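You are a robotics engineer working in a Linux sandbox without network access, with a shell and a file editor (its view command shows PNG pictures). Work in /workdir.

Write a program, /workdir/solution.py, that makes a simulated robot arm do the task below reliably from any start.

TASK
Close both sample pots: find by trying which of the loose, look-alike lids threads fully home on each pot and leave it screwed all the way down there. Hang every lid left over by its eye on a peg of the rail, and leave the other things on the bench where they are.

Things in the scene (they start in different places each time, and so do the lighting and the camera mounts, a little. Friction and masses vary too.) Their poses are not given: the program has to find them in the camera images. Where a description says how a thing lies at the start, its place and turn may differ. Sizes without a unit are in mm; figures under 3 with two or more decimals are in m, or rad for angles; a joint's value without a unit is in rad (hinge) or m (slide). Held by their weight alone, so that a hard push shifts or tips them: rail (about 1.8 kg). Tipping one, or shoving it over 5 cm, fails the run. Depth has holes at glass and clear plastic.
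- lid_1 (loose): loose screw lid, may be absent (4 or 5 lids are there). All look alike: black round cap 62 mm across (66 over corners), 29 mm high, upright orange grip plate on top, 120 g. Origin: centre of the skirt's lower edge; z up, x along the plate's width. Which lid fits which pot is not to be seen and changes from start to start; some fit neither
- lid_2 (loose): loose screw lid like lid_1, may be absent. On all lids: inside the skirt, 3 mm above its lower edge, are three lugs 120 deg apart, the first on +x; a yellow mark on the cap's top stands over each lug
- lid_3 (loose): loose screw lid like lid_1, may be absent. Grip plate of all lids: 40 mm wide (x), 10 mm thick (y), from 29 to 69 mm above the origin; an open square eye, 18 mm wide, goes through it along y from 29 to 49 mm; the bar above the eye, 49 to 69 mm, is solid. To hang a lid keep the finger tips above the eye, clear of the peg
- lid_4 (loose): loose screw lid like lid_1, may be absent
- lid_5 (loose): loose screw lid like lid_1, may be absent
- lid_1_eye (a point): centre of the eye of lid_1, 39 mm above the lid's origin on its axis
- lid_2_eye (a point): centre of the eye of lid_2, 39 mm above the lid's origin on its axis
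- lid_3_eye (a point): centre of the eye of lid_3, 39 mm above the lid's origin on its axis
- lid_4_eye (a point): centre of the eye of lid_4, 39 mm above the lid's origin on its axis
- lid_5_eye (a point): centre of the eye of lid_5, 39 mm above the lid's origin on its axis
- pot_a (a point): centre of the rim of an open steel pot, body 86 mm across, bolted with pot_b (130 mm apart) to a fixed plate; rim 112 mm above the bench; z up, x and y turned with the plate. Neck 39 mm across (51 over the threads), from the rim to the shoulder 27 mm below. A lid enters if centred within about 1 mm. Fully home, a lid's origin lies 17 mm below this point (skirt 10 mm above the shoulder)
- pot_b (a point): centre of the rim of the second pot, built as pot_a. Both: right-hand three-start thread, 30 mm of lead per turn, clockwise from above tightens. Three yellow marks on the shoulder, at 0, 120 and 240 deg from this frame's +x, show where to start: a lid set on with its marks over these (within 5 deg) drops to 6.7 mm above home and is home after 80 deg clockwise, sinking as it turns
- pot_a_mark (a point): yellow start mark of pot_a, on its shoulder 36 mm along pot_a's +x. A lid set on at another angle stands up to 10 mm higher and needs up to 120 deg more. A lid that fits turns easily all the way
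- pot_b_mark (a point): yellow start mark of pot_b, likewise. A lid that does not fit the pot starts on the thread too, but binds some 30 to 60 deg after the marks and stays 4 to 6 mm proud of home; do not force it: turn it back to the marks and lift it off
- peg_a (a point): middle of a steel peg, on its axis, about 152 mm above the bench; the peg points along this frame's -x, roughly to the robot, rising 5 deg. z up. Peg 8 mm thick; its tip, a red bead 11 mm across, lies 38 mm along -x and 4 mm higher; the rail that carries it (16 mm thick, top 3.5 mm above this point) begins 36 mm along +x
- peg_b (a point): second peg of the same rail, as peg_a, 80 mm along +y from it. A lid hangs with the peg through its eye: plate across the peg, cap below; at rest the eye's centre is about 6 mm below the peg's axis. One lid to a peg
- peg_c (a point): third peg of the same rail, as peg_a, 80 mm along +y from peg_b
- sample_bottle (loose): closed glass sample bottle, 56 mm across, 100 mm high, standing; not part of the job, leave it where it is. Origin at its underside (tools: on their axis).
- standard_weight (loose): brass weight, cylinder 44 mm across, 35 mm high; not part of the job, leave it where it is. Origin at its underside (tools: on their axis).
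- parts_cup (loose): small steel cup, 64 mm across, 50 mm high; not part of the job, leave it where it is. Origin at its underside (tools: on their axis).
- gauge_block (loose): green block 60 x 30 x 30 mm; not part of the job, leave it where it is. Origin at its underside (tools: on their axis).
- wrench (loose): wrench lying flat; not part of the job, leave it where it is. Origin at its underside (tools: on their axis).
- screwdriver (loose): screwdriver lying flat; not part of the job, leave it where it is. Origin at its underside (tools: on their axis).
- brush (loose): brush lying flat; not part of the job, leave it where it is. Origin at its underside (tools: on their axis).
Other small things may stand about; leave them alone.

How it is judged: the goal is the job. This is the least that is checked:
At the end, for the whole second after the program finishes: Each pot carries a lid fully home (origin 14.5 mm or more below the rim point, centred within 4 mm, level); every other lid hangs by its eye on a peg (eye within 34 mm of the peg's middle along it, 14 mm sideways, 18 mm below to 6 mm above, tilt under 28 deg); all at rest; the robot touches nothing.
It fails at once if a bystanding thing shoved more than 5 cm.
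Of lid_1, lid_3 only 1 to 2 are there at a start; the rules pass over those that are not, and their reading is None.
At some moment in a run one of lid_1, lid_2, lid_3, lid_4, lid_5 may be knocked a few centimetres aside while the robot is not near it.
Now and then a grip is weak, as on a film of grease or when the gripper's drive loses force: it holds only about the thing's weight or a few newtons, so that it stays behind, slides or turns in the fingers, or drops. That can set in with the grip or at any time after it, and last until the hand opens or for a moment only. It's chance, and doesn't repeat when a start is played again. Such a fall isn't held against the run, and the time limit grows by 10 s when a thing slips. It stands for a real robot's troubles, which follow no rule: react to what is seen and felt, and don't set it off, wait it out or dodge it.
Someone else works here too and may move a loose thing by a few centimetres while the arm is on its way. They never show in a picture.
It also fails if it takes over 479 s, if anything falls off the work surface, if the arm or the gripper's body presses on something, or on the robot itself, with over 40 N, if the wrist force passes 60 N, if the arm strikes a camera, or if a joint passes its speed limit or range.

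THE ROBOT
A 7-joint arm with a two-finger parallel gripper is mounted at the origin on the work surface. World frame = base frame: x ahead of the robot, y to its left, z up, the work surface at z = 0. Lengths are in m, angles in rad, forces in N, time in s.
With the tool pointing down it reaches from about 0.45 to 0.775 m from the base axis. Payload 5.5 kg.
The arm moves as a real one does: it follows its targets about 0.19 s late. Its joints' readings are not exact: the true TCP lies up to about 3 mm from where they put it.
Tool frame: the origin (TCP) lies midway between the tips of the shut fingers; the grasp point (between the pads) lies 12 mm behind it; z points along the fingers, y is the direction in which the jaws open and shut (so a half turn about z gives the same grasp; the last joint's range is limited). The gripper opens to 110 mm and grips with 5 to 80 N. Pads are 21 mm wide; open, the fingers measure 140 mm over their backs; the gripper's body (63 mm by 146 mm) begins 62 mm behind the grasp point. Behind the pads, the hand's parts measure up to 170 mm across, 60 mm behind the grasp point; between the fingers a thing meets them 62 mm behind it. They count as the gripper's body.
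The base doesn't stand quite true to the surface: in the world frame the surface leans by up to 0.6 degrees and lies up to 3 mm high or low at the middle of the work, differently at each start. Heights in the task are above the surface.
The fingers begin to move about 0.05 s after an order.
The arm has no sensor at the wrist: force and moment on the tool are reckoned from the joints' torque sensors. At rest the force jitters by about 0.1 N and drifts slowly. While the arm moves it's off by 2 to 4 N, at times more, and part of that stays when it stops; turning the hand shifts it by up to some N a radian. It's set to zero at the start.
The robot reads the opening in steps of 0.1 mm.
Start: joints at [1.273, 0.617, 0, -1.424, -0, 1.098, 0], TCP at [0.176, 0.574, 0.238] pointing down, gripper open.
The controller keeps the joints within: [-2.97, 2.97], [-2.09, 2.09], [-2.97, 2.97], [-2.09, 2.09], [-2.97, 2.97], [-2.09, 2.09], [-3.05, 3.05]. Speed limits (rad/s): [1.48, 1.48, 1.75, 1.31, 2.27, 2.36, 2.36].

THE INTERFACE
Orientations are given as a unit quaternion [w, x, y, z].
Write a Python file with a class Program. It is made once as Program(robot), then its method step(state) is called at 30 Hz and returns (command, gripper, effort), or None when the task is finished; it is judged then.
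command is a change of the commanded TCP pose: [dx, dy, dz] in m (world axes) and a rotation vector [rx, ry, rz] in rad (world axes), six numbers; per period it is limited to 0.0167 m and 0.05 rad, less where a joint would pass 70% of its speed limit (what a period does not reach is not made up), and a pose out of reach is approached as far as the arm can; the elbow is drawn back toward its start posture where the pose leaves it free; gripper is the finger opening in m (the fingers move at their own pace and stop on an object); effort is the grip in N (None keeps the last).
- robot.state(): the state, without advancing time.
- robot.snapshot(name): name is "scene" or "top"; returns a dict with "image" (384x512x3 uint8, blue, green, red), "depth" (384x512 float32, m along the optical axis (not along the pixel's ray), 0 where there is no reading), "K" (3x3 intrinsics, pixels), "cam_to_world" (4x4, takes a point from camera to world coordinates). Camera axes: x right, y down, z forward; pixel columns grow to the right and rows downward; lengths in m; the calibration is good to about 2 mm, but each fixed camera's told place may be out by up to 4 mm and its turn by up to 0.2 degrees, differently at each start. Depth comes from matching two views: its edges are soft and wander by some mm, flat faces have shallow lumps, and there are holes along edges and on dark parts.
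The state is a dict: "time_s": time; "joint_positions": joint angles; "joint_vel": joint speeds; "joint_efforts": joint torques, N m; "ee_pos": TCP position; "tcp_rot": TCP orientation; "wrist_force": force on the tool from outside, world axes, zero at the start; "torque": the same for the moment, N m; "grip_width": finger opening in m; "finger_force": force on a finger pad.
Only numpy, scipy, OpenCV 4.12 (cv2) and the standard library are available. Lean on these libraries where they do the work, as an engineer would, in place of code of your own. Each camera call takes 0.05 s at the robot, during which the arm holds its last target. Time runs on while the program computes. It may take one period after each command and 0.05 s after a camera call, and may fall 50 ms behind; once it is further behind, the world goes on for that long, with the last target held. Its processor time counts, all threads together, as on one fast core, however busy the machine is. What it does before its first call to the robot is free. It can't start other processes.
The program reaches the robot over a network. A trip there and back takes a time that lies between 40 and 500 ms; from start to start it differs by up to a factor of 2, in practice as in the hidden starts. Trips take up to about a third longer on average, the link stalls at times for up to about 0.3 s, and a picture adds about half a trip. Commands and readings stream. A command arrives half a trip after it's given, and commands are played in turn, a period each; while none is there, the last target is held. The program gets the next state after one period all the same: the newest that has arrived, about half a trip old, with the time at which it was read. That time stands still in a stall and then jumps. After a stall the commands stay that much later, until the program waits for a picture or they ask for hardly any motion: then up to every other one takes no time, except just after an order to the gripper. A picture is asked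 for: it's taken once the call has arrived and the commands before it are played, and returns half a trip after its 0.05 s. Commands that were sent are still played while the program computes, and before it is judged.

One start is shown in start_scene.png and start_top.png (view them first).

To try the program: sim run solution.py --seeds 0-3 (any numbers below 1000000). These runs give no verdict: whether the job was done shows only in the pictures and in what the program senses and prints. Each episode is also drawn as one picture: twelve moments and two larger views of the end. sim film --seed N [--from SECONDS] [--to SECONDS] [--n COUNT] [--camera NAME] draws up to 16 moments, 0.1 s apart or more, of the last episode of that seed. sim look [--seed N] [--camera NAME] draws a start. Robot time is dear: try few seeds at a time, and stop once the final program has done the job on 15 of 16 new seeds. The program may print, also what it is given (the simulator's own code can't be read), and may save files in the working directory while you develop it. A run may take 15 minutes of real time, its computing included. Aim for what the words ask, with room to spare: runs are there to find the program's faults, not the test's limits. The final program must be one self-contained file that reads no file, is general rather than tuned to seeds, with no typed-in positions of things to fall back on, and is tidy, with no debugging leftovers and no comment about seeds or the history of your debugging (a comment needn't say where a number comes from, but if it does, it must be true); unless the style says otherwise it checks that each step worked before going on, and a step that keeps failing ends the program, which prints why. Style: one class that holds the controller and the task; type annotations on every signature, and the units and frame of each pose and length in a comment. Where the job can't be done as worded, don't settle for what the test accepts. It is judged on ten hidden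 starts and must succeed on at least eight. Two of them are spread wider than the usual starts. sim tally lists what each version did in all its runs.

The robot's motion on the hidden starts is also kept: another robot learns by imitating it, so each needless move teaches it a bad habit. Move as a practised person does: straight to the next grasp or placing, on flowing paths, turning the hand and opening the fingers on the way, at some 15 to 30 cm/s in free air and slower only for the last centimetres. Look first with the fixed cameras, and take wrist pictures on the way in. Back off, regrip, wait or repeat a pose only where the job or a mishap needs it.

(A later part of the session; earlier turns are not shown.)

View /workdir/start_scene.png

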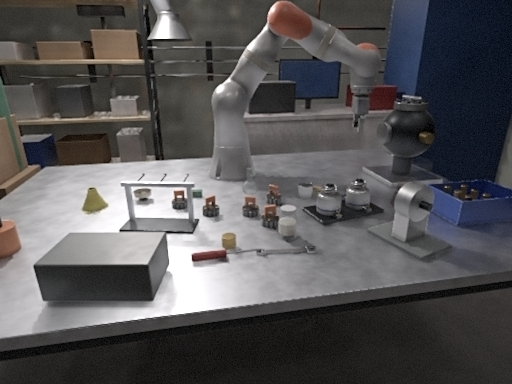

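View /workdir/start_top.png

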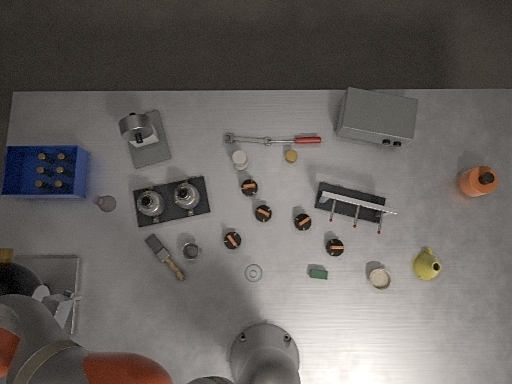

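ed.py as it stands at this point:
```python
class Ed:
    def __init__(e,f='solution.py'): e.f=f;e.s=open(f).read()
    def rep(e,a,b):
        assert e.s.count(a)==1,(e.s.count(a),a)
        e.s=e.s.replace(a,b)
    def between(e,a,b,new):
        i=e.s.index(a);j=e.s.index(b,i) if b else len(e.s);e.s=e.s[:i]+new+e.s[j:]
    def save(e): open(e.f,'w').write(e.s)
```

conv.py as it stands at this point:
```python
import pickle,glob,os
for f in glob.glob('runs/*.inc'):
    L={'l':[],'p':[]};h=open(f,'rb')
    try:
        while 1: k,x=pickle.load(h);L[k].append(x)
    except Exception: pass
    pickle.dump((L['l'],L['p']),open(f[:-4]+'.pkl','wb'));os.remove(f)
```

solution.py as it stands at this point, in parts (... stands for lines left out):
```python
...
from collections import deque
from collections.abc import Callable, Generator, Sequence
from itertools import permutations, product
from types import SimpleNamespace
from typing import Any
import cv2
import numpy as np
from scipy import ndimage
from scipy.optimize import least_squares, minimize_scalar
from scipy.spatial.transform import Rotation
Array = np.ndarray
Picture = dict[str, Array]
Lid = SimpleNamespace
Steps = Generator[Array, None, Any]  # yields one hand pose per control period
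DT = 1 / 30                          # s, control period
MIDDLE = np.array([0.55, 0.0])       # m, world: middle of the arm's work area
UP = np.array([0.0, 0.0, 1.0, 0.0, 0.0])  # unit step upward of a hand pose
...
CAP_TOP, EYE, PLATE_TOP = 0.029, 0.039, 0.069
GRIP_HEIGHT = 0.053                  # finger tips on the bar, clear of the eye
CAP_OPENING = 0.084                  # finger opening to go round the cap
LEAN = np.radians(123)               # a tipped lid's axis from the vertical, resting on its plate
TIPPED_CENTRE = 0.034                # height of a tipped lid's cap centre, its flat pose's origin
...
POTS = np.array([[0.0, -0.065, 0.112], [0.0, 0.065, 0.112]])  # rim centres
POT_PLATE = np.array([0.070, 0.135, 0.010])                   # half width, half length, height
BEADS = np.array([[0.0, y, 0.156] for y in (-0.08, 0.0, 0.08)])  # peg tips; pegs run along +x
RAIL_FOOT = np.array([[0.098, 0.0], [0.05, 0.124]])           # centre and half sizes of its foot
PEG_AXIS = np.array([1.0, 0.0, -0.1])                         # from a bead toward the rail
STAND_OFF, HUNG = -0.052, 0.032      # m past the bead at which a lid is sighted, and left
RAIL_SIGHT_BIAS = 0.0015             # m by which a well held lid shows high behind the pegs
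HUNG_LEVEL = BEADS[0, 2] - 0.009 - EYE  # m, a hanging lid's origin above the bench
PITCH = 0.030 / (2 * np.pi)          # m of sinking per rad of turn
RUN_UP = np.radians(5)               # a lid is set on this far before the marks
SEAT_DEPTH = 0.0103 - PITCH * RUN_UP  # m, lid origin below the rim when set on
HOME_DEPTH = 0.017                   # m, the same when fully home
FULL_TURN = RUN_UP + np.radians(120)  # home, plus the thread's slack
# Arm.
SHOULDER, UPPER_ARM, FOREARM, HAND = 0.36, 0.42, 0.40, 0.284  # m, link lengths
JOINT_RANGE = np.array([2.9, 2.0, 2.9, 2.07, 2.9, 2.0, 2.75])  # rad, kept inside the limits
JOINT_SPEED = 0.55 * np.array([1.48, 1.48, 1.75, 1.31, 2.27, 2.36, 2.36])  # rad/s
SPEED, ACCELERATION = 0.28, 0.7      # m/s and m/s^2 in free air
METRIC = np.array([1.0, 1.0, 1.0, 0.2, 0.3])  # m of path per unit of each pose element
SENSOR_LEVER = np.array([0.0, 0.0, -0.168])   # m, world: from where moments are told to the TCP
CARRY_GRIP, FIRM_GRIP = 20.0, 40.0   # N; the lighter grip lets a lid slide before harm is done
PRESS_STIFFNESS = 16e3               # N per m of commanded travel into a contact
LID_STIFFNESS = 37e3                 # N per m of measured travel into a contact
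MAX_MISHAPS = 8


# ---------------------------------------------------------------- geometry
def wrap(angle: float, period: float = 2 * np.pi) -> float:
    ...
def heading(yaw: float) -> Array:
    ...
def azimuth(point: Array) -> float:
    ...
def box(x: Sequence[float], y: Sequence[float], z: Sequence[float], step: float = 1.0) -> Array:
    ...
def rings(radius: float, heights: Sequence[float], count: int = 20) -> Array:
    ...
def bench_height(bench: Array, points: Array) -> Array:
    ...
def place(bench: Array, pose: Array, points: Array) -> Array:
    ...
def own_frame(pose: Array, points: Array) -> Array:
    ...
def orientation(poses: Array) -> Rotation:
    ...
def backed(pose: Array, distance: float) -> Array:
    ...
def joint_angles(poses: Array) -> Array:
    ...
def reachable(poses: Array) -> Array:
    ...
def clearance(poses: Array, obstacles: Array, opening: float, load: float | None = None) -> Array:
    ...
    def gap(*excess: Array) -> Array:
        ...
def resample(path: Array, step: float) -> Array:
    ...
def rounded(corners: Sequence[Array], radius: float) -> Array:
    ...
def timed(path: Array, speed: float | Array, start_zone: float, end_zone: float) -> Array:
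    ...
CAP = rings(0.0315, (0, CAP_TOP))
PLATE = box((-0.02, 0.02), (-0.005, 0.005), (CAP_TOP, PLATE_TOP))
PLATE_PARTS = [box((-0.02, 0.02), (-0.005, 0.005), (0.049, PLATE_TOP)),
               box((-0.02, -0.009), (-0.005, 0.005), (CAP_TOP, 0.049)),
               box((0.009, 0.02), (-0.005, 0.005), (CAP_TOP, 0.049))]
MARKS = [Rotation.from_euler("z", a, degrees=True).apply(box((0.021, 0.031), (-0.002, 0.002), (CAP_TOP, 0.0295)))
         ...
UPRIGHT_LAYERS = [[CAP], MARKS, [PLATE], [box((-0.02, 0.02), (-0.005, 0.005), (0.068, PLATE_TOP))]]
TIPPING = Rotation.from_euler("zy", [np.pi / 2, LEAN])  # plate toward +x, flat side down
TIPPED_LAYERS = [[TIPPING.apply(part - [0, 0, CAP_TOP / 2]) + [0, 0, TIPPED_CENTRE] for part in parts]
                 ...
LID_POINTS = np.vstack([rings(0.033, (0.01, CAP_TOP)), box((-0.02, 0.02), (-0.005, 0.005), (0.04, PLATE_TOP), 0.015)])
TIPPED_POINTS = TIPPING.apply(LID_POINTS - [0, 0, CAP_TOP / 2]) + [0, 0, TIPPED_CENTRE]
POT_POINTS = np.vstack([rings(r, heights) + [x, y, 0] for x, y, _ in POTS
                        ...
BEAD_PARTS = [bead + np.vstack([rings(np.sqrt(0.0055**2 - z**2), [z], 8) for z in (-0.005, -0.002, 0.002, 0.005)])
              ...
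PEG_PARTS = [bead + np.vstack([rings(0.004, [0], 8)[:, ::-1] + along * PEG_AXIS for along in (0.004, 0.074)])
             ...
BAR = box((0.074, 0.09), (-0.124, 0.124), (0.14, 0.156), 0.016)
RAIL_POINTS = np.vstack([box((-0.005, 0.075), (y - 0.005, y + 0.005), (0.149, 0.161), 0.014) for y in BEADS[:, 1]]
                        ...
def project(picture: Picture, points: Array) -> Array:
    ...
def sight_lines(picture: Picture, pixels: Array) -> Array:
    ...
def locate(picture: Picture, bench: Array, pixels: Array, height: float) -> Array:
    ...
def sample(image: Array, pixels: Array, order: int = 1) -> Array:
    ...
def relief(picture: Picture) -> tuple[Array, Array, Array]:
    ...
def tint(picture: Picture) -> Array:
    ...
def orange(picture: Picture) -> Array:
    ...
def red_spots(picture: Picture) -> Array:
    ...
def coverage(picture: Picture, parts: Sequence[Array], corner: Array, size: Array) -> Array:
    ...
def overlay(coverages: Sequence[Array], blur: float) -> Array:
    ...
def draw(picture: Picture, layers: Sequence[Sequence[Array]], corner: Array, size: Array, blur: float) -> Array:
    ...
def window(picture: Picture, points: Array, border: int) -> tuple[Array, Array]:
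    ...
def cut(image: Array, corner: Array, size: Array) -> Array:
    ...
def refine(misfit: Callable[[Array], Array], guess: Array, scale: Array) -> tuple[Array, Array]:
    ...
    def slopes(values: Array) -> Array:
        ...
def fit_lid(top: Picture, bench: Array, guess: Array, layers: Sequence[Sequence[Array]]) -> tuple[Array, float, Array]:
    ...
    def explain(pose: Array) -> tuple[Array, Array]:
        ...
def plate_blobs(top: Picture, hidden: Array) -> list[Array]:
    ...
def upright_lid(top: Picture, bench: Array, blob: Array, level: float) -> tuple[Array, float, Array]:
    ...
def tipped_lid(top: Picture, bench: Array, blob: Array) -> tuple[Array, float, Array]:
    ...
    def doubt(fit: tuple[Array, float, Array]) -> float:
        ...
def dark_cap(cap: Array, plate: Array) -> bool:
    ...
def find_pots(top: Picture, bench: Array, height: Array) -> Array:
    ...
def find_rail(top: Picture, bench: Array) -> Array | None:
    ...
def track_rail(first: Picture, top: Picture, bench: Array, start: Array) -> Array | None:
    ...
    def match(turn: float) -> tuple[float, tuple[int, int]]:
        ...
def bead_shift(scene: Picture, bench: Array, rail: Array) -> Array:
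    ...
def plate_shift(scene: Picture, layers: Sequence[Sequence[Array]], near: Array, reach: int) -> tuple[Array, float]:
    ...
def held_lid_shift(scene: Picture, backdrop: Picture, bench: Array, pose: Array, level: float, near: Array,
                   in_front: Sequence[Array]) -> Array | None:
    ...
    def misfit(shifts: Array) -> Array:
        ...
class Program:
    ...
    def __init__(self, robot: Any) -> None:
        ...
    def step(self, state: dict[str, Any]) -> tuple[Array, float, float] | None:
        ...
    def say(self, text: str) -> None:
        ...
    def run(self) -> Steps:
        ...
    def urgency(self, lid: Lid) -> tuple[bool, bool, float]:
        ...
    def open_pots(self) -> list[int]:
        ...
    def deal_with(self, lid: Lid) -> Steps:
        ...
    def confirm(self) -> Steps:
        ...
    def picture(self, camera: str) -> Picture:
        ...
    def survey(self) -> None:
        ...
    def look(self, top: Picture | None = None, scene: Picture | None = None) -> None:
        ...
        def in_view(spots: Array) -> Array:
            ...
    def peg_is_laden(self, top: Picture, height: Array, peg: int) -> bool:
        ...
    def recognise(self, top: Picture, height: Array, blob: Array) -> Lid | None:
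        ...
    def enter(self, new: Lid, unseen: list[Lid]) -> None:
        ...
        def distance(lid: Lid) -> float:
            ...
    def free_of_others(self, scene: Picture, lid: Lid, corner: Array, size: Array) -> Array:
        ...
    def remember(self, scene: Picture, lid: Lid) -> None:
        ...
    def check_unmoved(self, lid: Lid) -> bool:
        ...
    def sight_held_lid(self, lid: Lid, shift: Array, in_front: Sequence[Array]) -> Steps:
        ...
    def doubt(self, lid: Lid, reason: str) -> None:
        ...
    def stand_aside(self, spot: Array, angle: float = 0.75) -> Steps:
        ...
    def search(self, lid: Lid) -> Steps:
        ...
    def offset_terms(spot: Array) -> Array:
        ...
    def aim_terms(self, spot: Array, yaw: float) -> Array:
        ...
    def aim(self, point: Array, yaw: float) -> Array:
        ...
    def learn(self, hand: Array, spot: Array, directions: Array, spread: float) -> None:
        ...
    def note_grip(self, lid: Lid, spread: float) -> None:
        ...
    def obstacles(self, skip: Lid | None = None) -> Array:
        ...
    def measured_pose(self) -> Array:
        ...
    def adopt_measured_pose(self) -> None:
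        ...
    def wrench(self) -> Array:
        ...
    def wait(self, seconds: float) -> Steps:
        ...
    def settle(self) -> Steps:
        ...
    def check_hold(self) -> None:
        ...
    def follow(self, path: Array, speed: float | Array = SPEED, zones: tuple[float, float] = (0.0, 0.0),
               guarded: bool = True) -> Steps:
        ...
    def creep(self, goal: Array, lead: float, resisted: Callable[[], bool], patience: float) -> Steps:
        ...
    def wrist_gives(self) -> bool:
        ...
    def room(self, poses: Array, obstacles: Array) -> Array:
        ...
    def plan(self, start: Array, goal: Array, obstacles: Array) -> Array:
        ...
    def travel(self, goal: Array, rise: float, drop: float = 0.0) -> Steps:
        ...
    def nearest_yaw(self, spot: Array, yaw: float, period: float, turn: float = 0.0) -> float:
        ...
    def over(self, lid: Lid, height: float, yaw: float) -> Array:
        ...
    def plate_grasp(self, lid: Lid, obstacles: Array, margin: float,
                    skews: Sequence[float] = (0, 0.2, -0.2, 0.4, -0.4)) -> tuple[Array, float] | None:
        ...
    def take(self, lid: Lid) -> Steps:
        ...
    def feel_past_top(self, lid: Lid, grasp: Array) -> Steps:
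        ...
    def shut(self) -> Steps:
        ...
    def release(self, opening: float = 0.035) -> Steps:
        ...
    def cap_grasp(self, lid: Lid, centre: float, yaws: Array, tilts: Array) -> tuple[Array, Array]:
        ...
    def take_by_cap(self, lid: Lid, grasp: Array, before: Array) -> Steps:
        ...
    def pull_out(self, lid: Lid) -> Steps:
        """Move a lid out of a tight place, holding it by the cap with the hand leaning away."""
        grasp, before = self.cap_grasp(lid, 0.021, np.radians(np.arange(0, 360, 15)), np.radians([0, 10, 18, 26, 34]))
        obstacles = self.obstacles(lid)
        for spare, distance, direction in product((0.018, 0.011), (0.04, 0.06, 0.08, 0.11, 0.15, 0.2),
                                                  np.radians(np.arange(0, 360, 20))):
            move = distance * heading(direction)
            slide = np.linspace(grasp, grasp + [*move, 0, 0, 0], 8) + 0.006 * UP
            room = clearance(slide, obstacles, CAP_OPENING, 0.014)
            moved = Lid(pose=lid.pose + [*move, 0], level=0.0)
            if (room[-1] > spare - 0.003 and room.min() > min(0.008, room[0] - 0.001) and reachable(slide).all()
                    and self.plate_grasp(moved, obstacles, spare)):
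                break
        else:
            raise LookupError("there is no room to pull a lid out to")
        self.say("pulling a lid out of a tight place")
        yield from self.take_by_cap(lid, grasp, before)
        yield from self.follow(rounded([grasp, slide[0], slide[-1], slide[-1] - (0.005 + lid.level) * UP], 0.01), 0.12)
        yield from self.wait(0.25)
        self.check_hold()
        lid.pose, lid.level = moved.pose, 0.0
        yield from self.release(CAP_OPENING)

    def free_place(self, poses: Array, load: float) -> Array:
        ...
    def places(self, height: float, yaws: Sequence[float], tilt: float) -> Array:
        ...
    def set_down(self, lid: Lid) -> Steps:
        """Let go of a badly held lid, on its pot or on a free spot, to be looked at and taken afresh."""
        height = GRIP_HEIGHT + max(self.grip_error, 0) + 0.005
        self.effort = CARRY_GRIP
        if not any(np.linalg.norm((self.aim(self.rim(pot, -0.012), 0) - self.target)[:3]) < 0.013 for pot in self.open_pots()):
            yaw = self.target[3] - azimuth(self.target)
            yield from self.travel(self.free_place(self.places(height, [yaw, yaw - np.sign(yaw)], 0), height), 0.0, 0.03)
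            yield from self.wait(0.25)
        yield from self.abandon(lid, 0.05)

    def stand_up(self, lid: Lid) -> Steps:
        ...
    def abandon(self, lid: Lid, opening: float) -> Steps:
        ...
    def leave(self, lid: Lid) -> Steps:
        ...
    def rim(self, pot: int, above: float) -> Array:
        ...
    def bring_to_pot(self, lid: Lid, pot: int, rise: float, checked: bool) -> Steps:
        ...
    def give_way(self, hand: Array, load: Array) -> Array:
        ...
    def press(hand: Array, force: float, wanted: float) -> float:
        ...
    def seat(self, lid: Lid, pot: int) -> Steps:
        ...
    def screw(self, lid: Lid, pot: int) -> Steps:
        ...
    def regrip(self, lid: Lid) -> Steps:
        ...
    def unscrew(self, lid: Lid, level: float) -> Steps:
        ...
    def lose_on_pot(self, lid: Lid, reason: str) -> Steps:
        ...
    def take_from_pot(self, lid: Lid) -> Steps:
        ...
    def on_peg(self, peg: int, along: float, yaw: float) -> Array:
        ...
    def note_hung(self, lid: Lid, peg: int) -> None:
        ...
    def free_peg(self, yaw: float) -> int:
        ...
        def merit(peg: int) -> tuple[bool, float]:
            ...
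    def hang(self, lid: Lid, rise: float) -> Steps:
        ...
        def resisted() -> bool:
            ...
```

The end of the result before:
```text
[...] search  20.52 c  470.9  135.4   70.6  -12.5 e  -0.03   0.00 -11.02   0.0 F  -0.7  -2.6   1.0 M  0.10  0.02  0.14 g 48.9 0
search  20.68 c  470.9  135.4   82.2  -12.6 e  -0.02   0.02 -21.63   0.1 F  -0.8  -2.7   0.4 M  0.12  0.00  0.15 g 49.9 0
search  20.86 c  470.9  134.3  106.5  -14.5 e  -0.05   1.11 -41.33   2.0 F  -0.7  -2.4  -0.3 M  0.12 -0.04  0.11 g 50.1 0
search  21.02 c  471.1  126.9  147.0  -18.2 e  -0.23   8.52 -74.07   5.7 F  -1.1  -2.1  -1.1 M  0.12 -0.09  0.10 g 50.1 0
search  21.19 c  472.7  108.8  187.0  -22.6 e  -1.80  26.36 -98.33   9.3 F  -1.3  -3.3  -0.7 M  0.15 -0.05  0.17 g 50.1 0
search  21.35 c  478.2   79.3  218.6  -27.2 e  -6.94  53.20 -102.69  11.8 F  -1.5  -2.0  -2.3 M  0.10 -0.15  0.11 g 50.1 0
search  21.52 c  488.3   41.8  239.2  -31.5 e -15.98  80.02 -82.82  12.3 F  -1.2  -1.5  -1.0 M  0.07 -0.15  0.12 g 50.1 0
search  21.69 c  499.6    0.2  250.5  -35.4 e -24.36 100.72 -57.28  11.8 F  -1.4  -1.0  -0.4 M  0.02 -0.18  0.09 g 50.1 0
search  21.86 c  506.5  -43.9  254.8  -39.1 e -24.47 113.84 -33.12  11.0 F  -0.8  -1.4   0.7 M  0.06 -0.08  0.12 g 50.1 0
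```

```bash
cd /workdir && cat > p7.py <<'E'
from ed import Ed
e=Ed()
e.rep('''CARRY_GRIP, FIRM_GRIP = 20.0, 40.0   # N; the lighter grip lets a lid slide before harm is done''','''EASY_GRIP, CARRY_GRIP, FIRM_GRIP = 12.0, 20.0, 40.0  # N; a light grip lets a lid slide before harm is done''')
e.rep('''        height = GRIP_HEIGHT + max(self.grip_error, 0) + 0.005
        self.effort = CARRY_GRIP
''','''        height = GRIP_HEIGHT + max(self.grip_error, 0) + 0.007
        self.effort = EASY_GRIP
''')
e.rep("slide[-1] - (0.005 + lid.level) * UP","slide[-1] - (0.003 + lid.level) * UP")
e.save()
E
python3 p7.py; time sim run dev.py --seeds 9-12 2>&1 | grep -v -e "lag rise" -e "laden"; python3 conv.py
```

```bash
cd /workdir && cat > ends.py <<'E'
import cv2,sys,numpy as np,glob
T=[]
for s in sys.argv[1:]:
    f=max(glob.glob(f'pics/film_*_{s}.png'),key=lambda f:int(f.split('_')[1]));im=cv2.imread(f)[675:]
    t=cv2.resize(np.hstack([im[150:340,130:520],im[150:340,690:1080]]),None,fx=2,fy=2,interpolation=cv2.INTER_CUBIC);cv2.putText(t,f,(4,20),0,.7,(0,255,255),2);T.append(t)
cv2.imwrite('pics/ends.png',np.vstack(T))
E
python3 ends.py 5 6 4 7 8; cp pics/ends.png pics/ends1.png; python3 ends.py 9 10 11 12
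```

```text
seed 9: ran (80.88 s, 1.72 s of it while the program computed)
  peaks (forces smoothed over 0.04 s; joint_speed as a share of its limit): {'wrist_N': 26.22, 'joint_speed': 0.55}; upsets: ['lid_1 was moved 22 mm at 5.3 s', 'lid_5 knocked at 43.3 s']
  printed:
    log r84274
       1.1 s  4 lids found
       5.6 s     unmoved True 0.99 n 85
       9.4 s     sight [ 0.1 -0.5] grip_error 0.0
      14.8 s     seated in 5.0 moved [ -1.2   0.6 -10.9] errors [-0.7 -0.   0.3  0.9 -0.1] grip_error -0.0
      16.6 s     turned 37 sunk 2.1 dxy [-0.4 -0.7] F [ -5.  -10.7  25.6] width 9.7
      18.0 s  the lid does not fit pot 0
      24.3 s     seated in 4.8 moved [ -0.7  -0.3 -10.1] errors [-1.3  0.2  0.1  1.3  0.3] grip_error -0.3
      28.9 s     turned 124 sunk 7.3 dxy [-3.6  1.9] F [ -3.4 -12.3   6.3] width 10.2
      28.9 s  pot 1 is closed
      29.8 s  a lid is 22 mm from where it was
      34.2 s     unmoved True 0.98 n 105
      38.9 s     sight [ 0.3 -1.3] grip_error 0.0
      44.4 s     seated in 5.1 moved [ -0.3   0.1 -10.9] errors [-2.6  1.6  0.6  1.6  0. ] grip_error 0.0
      49.0 s     turned 124 sunk 7.3 dxy [0.8 1.4] F [-12.8  -8.2   7.6] width 10.3
      49.0 s  pot 0 is closed
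      49.8 s  a lid is 70 mm from where it was
      54.1 s     unmoved True 0.97 n 95
      59.2 s     sight [ 0.7 -1.7] grip_error 0.0
      63.4 s  the lid hangs on peg 0
      68.8 s     unmoved True 1.00 n 137
      72.9 s     sight [ 2.  -2.4] grip_error 0.0
      76.9 s  the lid hangs on peg 1
      79.4 s  done: both pots are closed and the other lids hang on the rail
seed 10: ran (160.87 s, 1.45 s of it while the program computed)
  peaks (forces smoothed over 0.04 s; joint_speed as a share of its limit): {'wrist_N': 36.23, 'joint_speed': 0.55}; upsets: ['lid_3 knocked at 39.6 s']
  printed:
    log r62531
       1.1 s  5 lids found
       5.7 s     unmoved True 0.98 n 37
       9.4 s     sight [-0.1  1.1] grip_error 0.0
      15.3 s     seated in 5.4 moved [ -1.8  -0.8 -11.3] errors [-1.1 -0.7  0.   0.7  0.2] grip_error -0.4
      16.9 s     turned 29 sunk 1.2 dxy [-0.  0.] F [-4.7 -0.5 24.8] width 9.9
      18.1 s  the lid does not fit pot 0
      24.7 s     seated in 5.0 moved [  0.1   0.3 -10.3] errors [-1.4 -0.7  0.3  0.7  0.4] grip_error -0.9
      26.3 s     turned 32 sunk 1.5 dxy [ 0.  -0.1] F [-2.4 -2.5 19.1] width 9.9
      27.6 s  the lid does not fit pot 1
      32.6 s     sight [ 1.2 -1.1] grip_error -0.9
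      36.7 s  the lid hangs on peg 0
      40.4 s     unmoved True 0.99 n 93
      45.3 s     sight [-0.8  2.6] grip_error 0.0
      51.5 s     seated in 5.7 moved [  0.9  -1.9 -12.3] errors [ 0.2 -0.9 -0.2  0.9  0.8] grip_error -1.4
      53.1 s     turned 30 sunk 1.3 dxy [-0.4  0.4] F [-2.7 -0.6 22.2] width 9.9
      54.4 s  the lid does not fit pot 0
      60.9 s     seated in 5.0 moved [ -0.2   0.6 -10.2] errors [ 0.1 -1.   0.   1.   0.7] grip_error -1.7
      62.5 s     turned 33 sunk 1.5 dxy [-0.2  0.1] F [-3.9 -3.6 21.5] width 9.9
      63.8 s  the lid does not fit pot 1
      68.2 s     sight [ 1.2 -1.1] grip_error -1.7
      72.3 s  the lid hangs on peg 1
      76.0 s     unmoved True 0.97 n 129
      81.0 s     sight [0.6 1. ] grip_error 0.0
      86.9 s     seated in 5.5 moved [  0.4  -0.8 -11.8] errors [ 0.7 -1.1  0.2  1.6  0.6] grip_error -0.9
      88.5 s     turned 30 sunk 1.4 dxy [-0.5  0. ] F [-2.5 -1.9 21.5] width 9.9
      89.8 s  the lid does not fit pot 0
      96.3 s     seated in 5.0 moved [ -0.3  -0.  -10.3] errors [ 0.7 -1.2  0.2  1.7  0.6] grip_error -1.3
      98.0 s     turned 33 sunk 1.5 dxy [-0.9 -0.3] F [-1.8 -1.4 22.8] width 9.9
      99.3 s  the lid does not fit pot 1
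     103.6 s     sight [ 0.8 -1.2] grip_error -1.3
     107.7 s  the lid hangs on peg 2
     111.5 s     unmoved True 0.98 n 83
     115.9 s     sight [-1.2  1.2] grip_error 0.0
     121.8 s     seated in 5.5 moved [ -0.3  -0.8 -11.8] errors [ 0.7 -1.3  0.1  1.8  0.1] grip_error -0.9
     123.4 s     turned 31 sunk 1.3 dxy [-0.6 -0.3] F [-6.2 -1.6 23. ] width 9.9
     124.7 s  the lid does not fit pot 0
     131.5 s     seated in 5.2 moved [ -0.6  -0.3 -10.4] errors [ 0.5 -1.6  0.1  1.8  0. ] grip_error -1.4
     136.2 s     turned 124 sunk 7.0 dxy [-0.  -1.6] F [-3.1 11.9  6.2] width 10.4
     136.2 s  pot 1 is closed
     140.5 s     unmoved True 0.96 n 11
     145.0 s     sight [-1.1  0.9] grip_error 0.0
     150.8 s     seated in 5.3 moved [ -1.3   1.4 -11.4] errors [-0.6 -1.1 -0.6  1.1 -0.6] grip_error -0.5
     155.8 s     turned 124 sunk 7.2 dxy [-1.3 -0.3] F [4.8 1.3 4.1] width 10.2
     155.8 s  pot 0 is closed
     159.3 s  done: both pots are closed and the other lids hang on the rail
seed 11: ran (156.12 s, 2.97 s of it while the program computed)
  peaks (forces smoothed over 0.04 s; joint_speed as a share of its limit): {'wrist_N': 30.57, 'joint_speed': 0.55}; upsets: ['lid_4 knocked at 25.7 s']
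  printed:
    log r43956
       0.8 s  5 lids found
       5.5 s     unmoved True 0.99 n 140
       9.5 s     sight [0.1 3.4] grip_error 0.0
      14.6 s  mishap: the lid does not go onto the pot
      20.3 s  a lid is 10 mm from where it was
      24.2 s     unmoved True 0.99 n 69
      29.2 s     sight [0.2 2.7] grip_error 0.0
      35.7 s     seated in 6.0 moved [  5.2  -2.2 -10.8] errors [ 3.4  0.9 -0.3 -0.4  3.5] grip_error 0.1
      37.2 s     turned 33 sunk 1.6 dxy [-1.8 -0. ] F [-2.2  0.6 19.2] width 9.7
      38.6 s  the lid does not fit pot 0
      44.4 s     seated in 4.3 moved [ 0.2  0.1 -9.7] errors [ 3.6  0.7 -0.  -0.7  3.3] grip_error 0.3
      45.9 s     turned 31 sunk 1.3 dxy [-1.5  0.1] F [-5.2 -4.7 22.9] width 9.7
      47.1 s  the lid does not fit pot 1
      52.3 s     sight [2.7 4.5] grip_error 0.3
      55.9 s  the lid hangs on peg 0
      56.6 s  a lid is 53 mm from where it was
      61.3 s     unmoved True 0.98 n 103
      66.0 s     sight [-3.3 -1.4] grip_error 0.0
      71.6 s     seated in 5.2 moved [ -1.2  -0.  -13.7] errors [ 4.   0.5  2.1  0.7 -1.1] grip_error 0.6
      73.1 s     turned 33 sunk 1.8 dxy [0.9 0.7] F [-3.3  2.  25.3] width 9.7
      74.4 s  the lid does not fit pot 0
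      80.2 s     seated in 4.2 moved [  0.2   0.1 -10.1] errors [ 4.   0.7  2.2  0.8 -1. ] grip_error 0.5
      81.6 s     turned 29 sunk 1.3 dxy [0.6 0.3] F [-5.  -1.4 21.3] width 9.7
      82.9 s  the lid does not fit pot 1
      87.8 s     sight [-1.6  3.8] grip_error 0.5
      91.4 s  the lid hangs on peg 1
      94.8 s     unmoved True 0.99 n 125
      99.1 s     sight [-0.8 -0.2] grip_error 0.0
     104.4 s     seated in 4.9 moved [  0.3   0.1 -10.8] errors [ 4.1  0.3  2.9  0.7 -0.5] grip_error 0.1
     109.0 s     turned 124 sunk 7.0 dxy [-0.  -0.7] F [3.1 4.3 6.8] width 10.0
     109.0 s  pot 0 is closed
     112.0 s     unmoved True 0.97 n 173
     116.5 s     sight [-1.   1.1] grip_error 0.0
     121.4 s     seated in 4.5 moved [  0.    0.  -11.2] errors [ 4.2  0.5  2.9  0.8 -0.2] grip_error -0.3
     122.8 s     turned 29 sunk 1.3 dxy [0.3 0.2] F [-3.1 -0.2 22. ] width 9.7
     124.1 s  the lid does not fit pot 1
     128.9 s     sight [-0.9  3.7] grip_error -0.3
     132.5 s  the lid hangs on peg 2
     136.3 s     unmoved True 0.97 n 140
     141.1 s     sight [1.6 0.3] grip_error 0.0
     146.8 s     seated in 5.2 moved [  0.3   0.  -10.5] errors [4.3 0.5 2.7 1.  0.2] grip_error 0.3
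     152.1 s     turned 124 sunk 7.2 dxy [ 1.6 -0.5] F [-11.6   5.1   6.4] width 10.2
     152.1 s  pot 1 is closed
     154.7 s  done: both pots are closed and the other lids hang on the rail
seed 12: ran (142.88 s, 1.92 s of it while the program computed)
  peaks (forces smoothed over 0.04 s; joint_speed as a share of its limit): {'wrist_N': 30.09, 'joint_speed': 0.48}; upsets: ['lid_3 knocked at 37.3 s']
  printed:
    log r51015
       0.7 s  the rail is not to be seen, looking again with the arm further aside
       3.1 s  4 lids found
       8.1 s     unmoved True 1.00 n 125
      11.7 s     sight [1.8 2.1] grip_error 0.0
      16.0 s     seated in 3.9 moved [  1.   -2.  -10.7] errors [ 2.2 -1.8 -0.7  0.2  1.2] grip_error 0.2
      17.3 s     turned 27 sunk 1.1 dxy [-0.1  0. ] F [-3.2  0.6 22.5] width 9.9
      18.5 s  the lid does not fit pot 0
      23.7 s     seated in 3.6 moved [ 0.1  0.8 -9.8] errors [ 1.7 -2.6  0.3  0.1  0.2] grip_error 0.3
      25.1 s     turned 32 sunk 1.5 dxy [0.4 0.7] F [-1.4 -2.3 21.8] width 9.9
      26.4 s  the lid does not fit pot 1
      31.0 s     sight [1.9 5.2] grip_error 0.3
      34.6 s  the lid hangs on peg 0
      38.8 s     unmoved True 0.99 n 64
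      42.8 s     sight [-0.   1.5] grip_error 0.0
      47.0 s     seated in 3.8 moved [ -0.3   0.4 -10.4] errors [ 1.7 -2.3  0.6 -0.2 -0.3] grip_error 0.5
      48.4 s     turned 30 sunk 1.3 dxy [ 0.7 -0.1] F [-4.5  1.2 27.3] width 9.9
      49.6 s  the lid does not fit pot 0
      55.1 s     seated in 4.0 moved [-0.6 -0.1 -9.9] errors [ 1.5 -2.3  0.5  0.1 -0.4] grip_error 0.5
      56.6 s     turned 32 sunk 1.6 dxy [ 0.4 -0.1] F [ 0.3  0.3 21.9] width 9.9
      57.8 s  the lid does not fit pot 1
      62.1 s     sight [3.4 4.4] grip_error 0.5
      65.8 s  the lid hangs on peg 1
      69.9 s     unmoved True 0.93 n 135
      74.1 s     sight [-0.4 -0.6] grip_error 0.0
      80.0 s  mishap: the lid slid in the fingers
      89.3 s     sight [ 1.9 -0.4] grip_error 0.0
      95.2 s  mishap: the lid slid in the fingers
     104.7 s     sight [ 1.6 -0.4] grip_error 0.0
     109.0 s     seated in 3.9 moved [ -0.7  -1.  -10.7] errors [ 0.9 -3.5  0.6 -0.1  0.1] grip_error 0.2
     110.4 s     turned 29 sunk 1.5 dxy [0.4 0.6] F [ 0.   6.6 22.5] width 9.9
     111.6 s  the lid does not fit pot 0
     117.3 s     seated in 4.2 moved [-0.6 -0.2 -9.9] errors [ 0.9 -3.5  0.4  0.1  0.3] grip_error 0.2
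     121.8 s     turned 124 sunk 7.1 dxy [2.1 5.5] F [10.5 -7.3  2.6] width 10.4
     121.8 s  pot 1 is closed
     125.1 s     unmoved True 0.99 n 164
     129.9 s     sight [-0.3 -0.4] grip_error 0.0
     134.2 s     seated in 3.9 moved [ -0.9   0.8 -10.5] errors [ 1.8 -2.8  2.   0.3  0.4] grip_error 0.4
     138.4 s     turned 119 sunk 7.2 dxy [-0.3  3.9] F [  6.5 -16.7   3.9] width 10.6
     138.4 s  pot 0 is closed
     141.4 s  done: both pots are closed and the other lids hang on the rail
seed 9 drawn, picture: /workdir/pics/film_39_9.png
seed 10 drawn, picture: /workdir/pics/film_39_10.png
seed 11 drawn, picture: /workdir/pics/film_39_11.png
seed 12 drawn, picture: /workdir/pics/film_39_12.png
4 run

real	5m6.743s
user	0m0.027s
sys	0m0.013s
```

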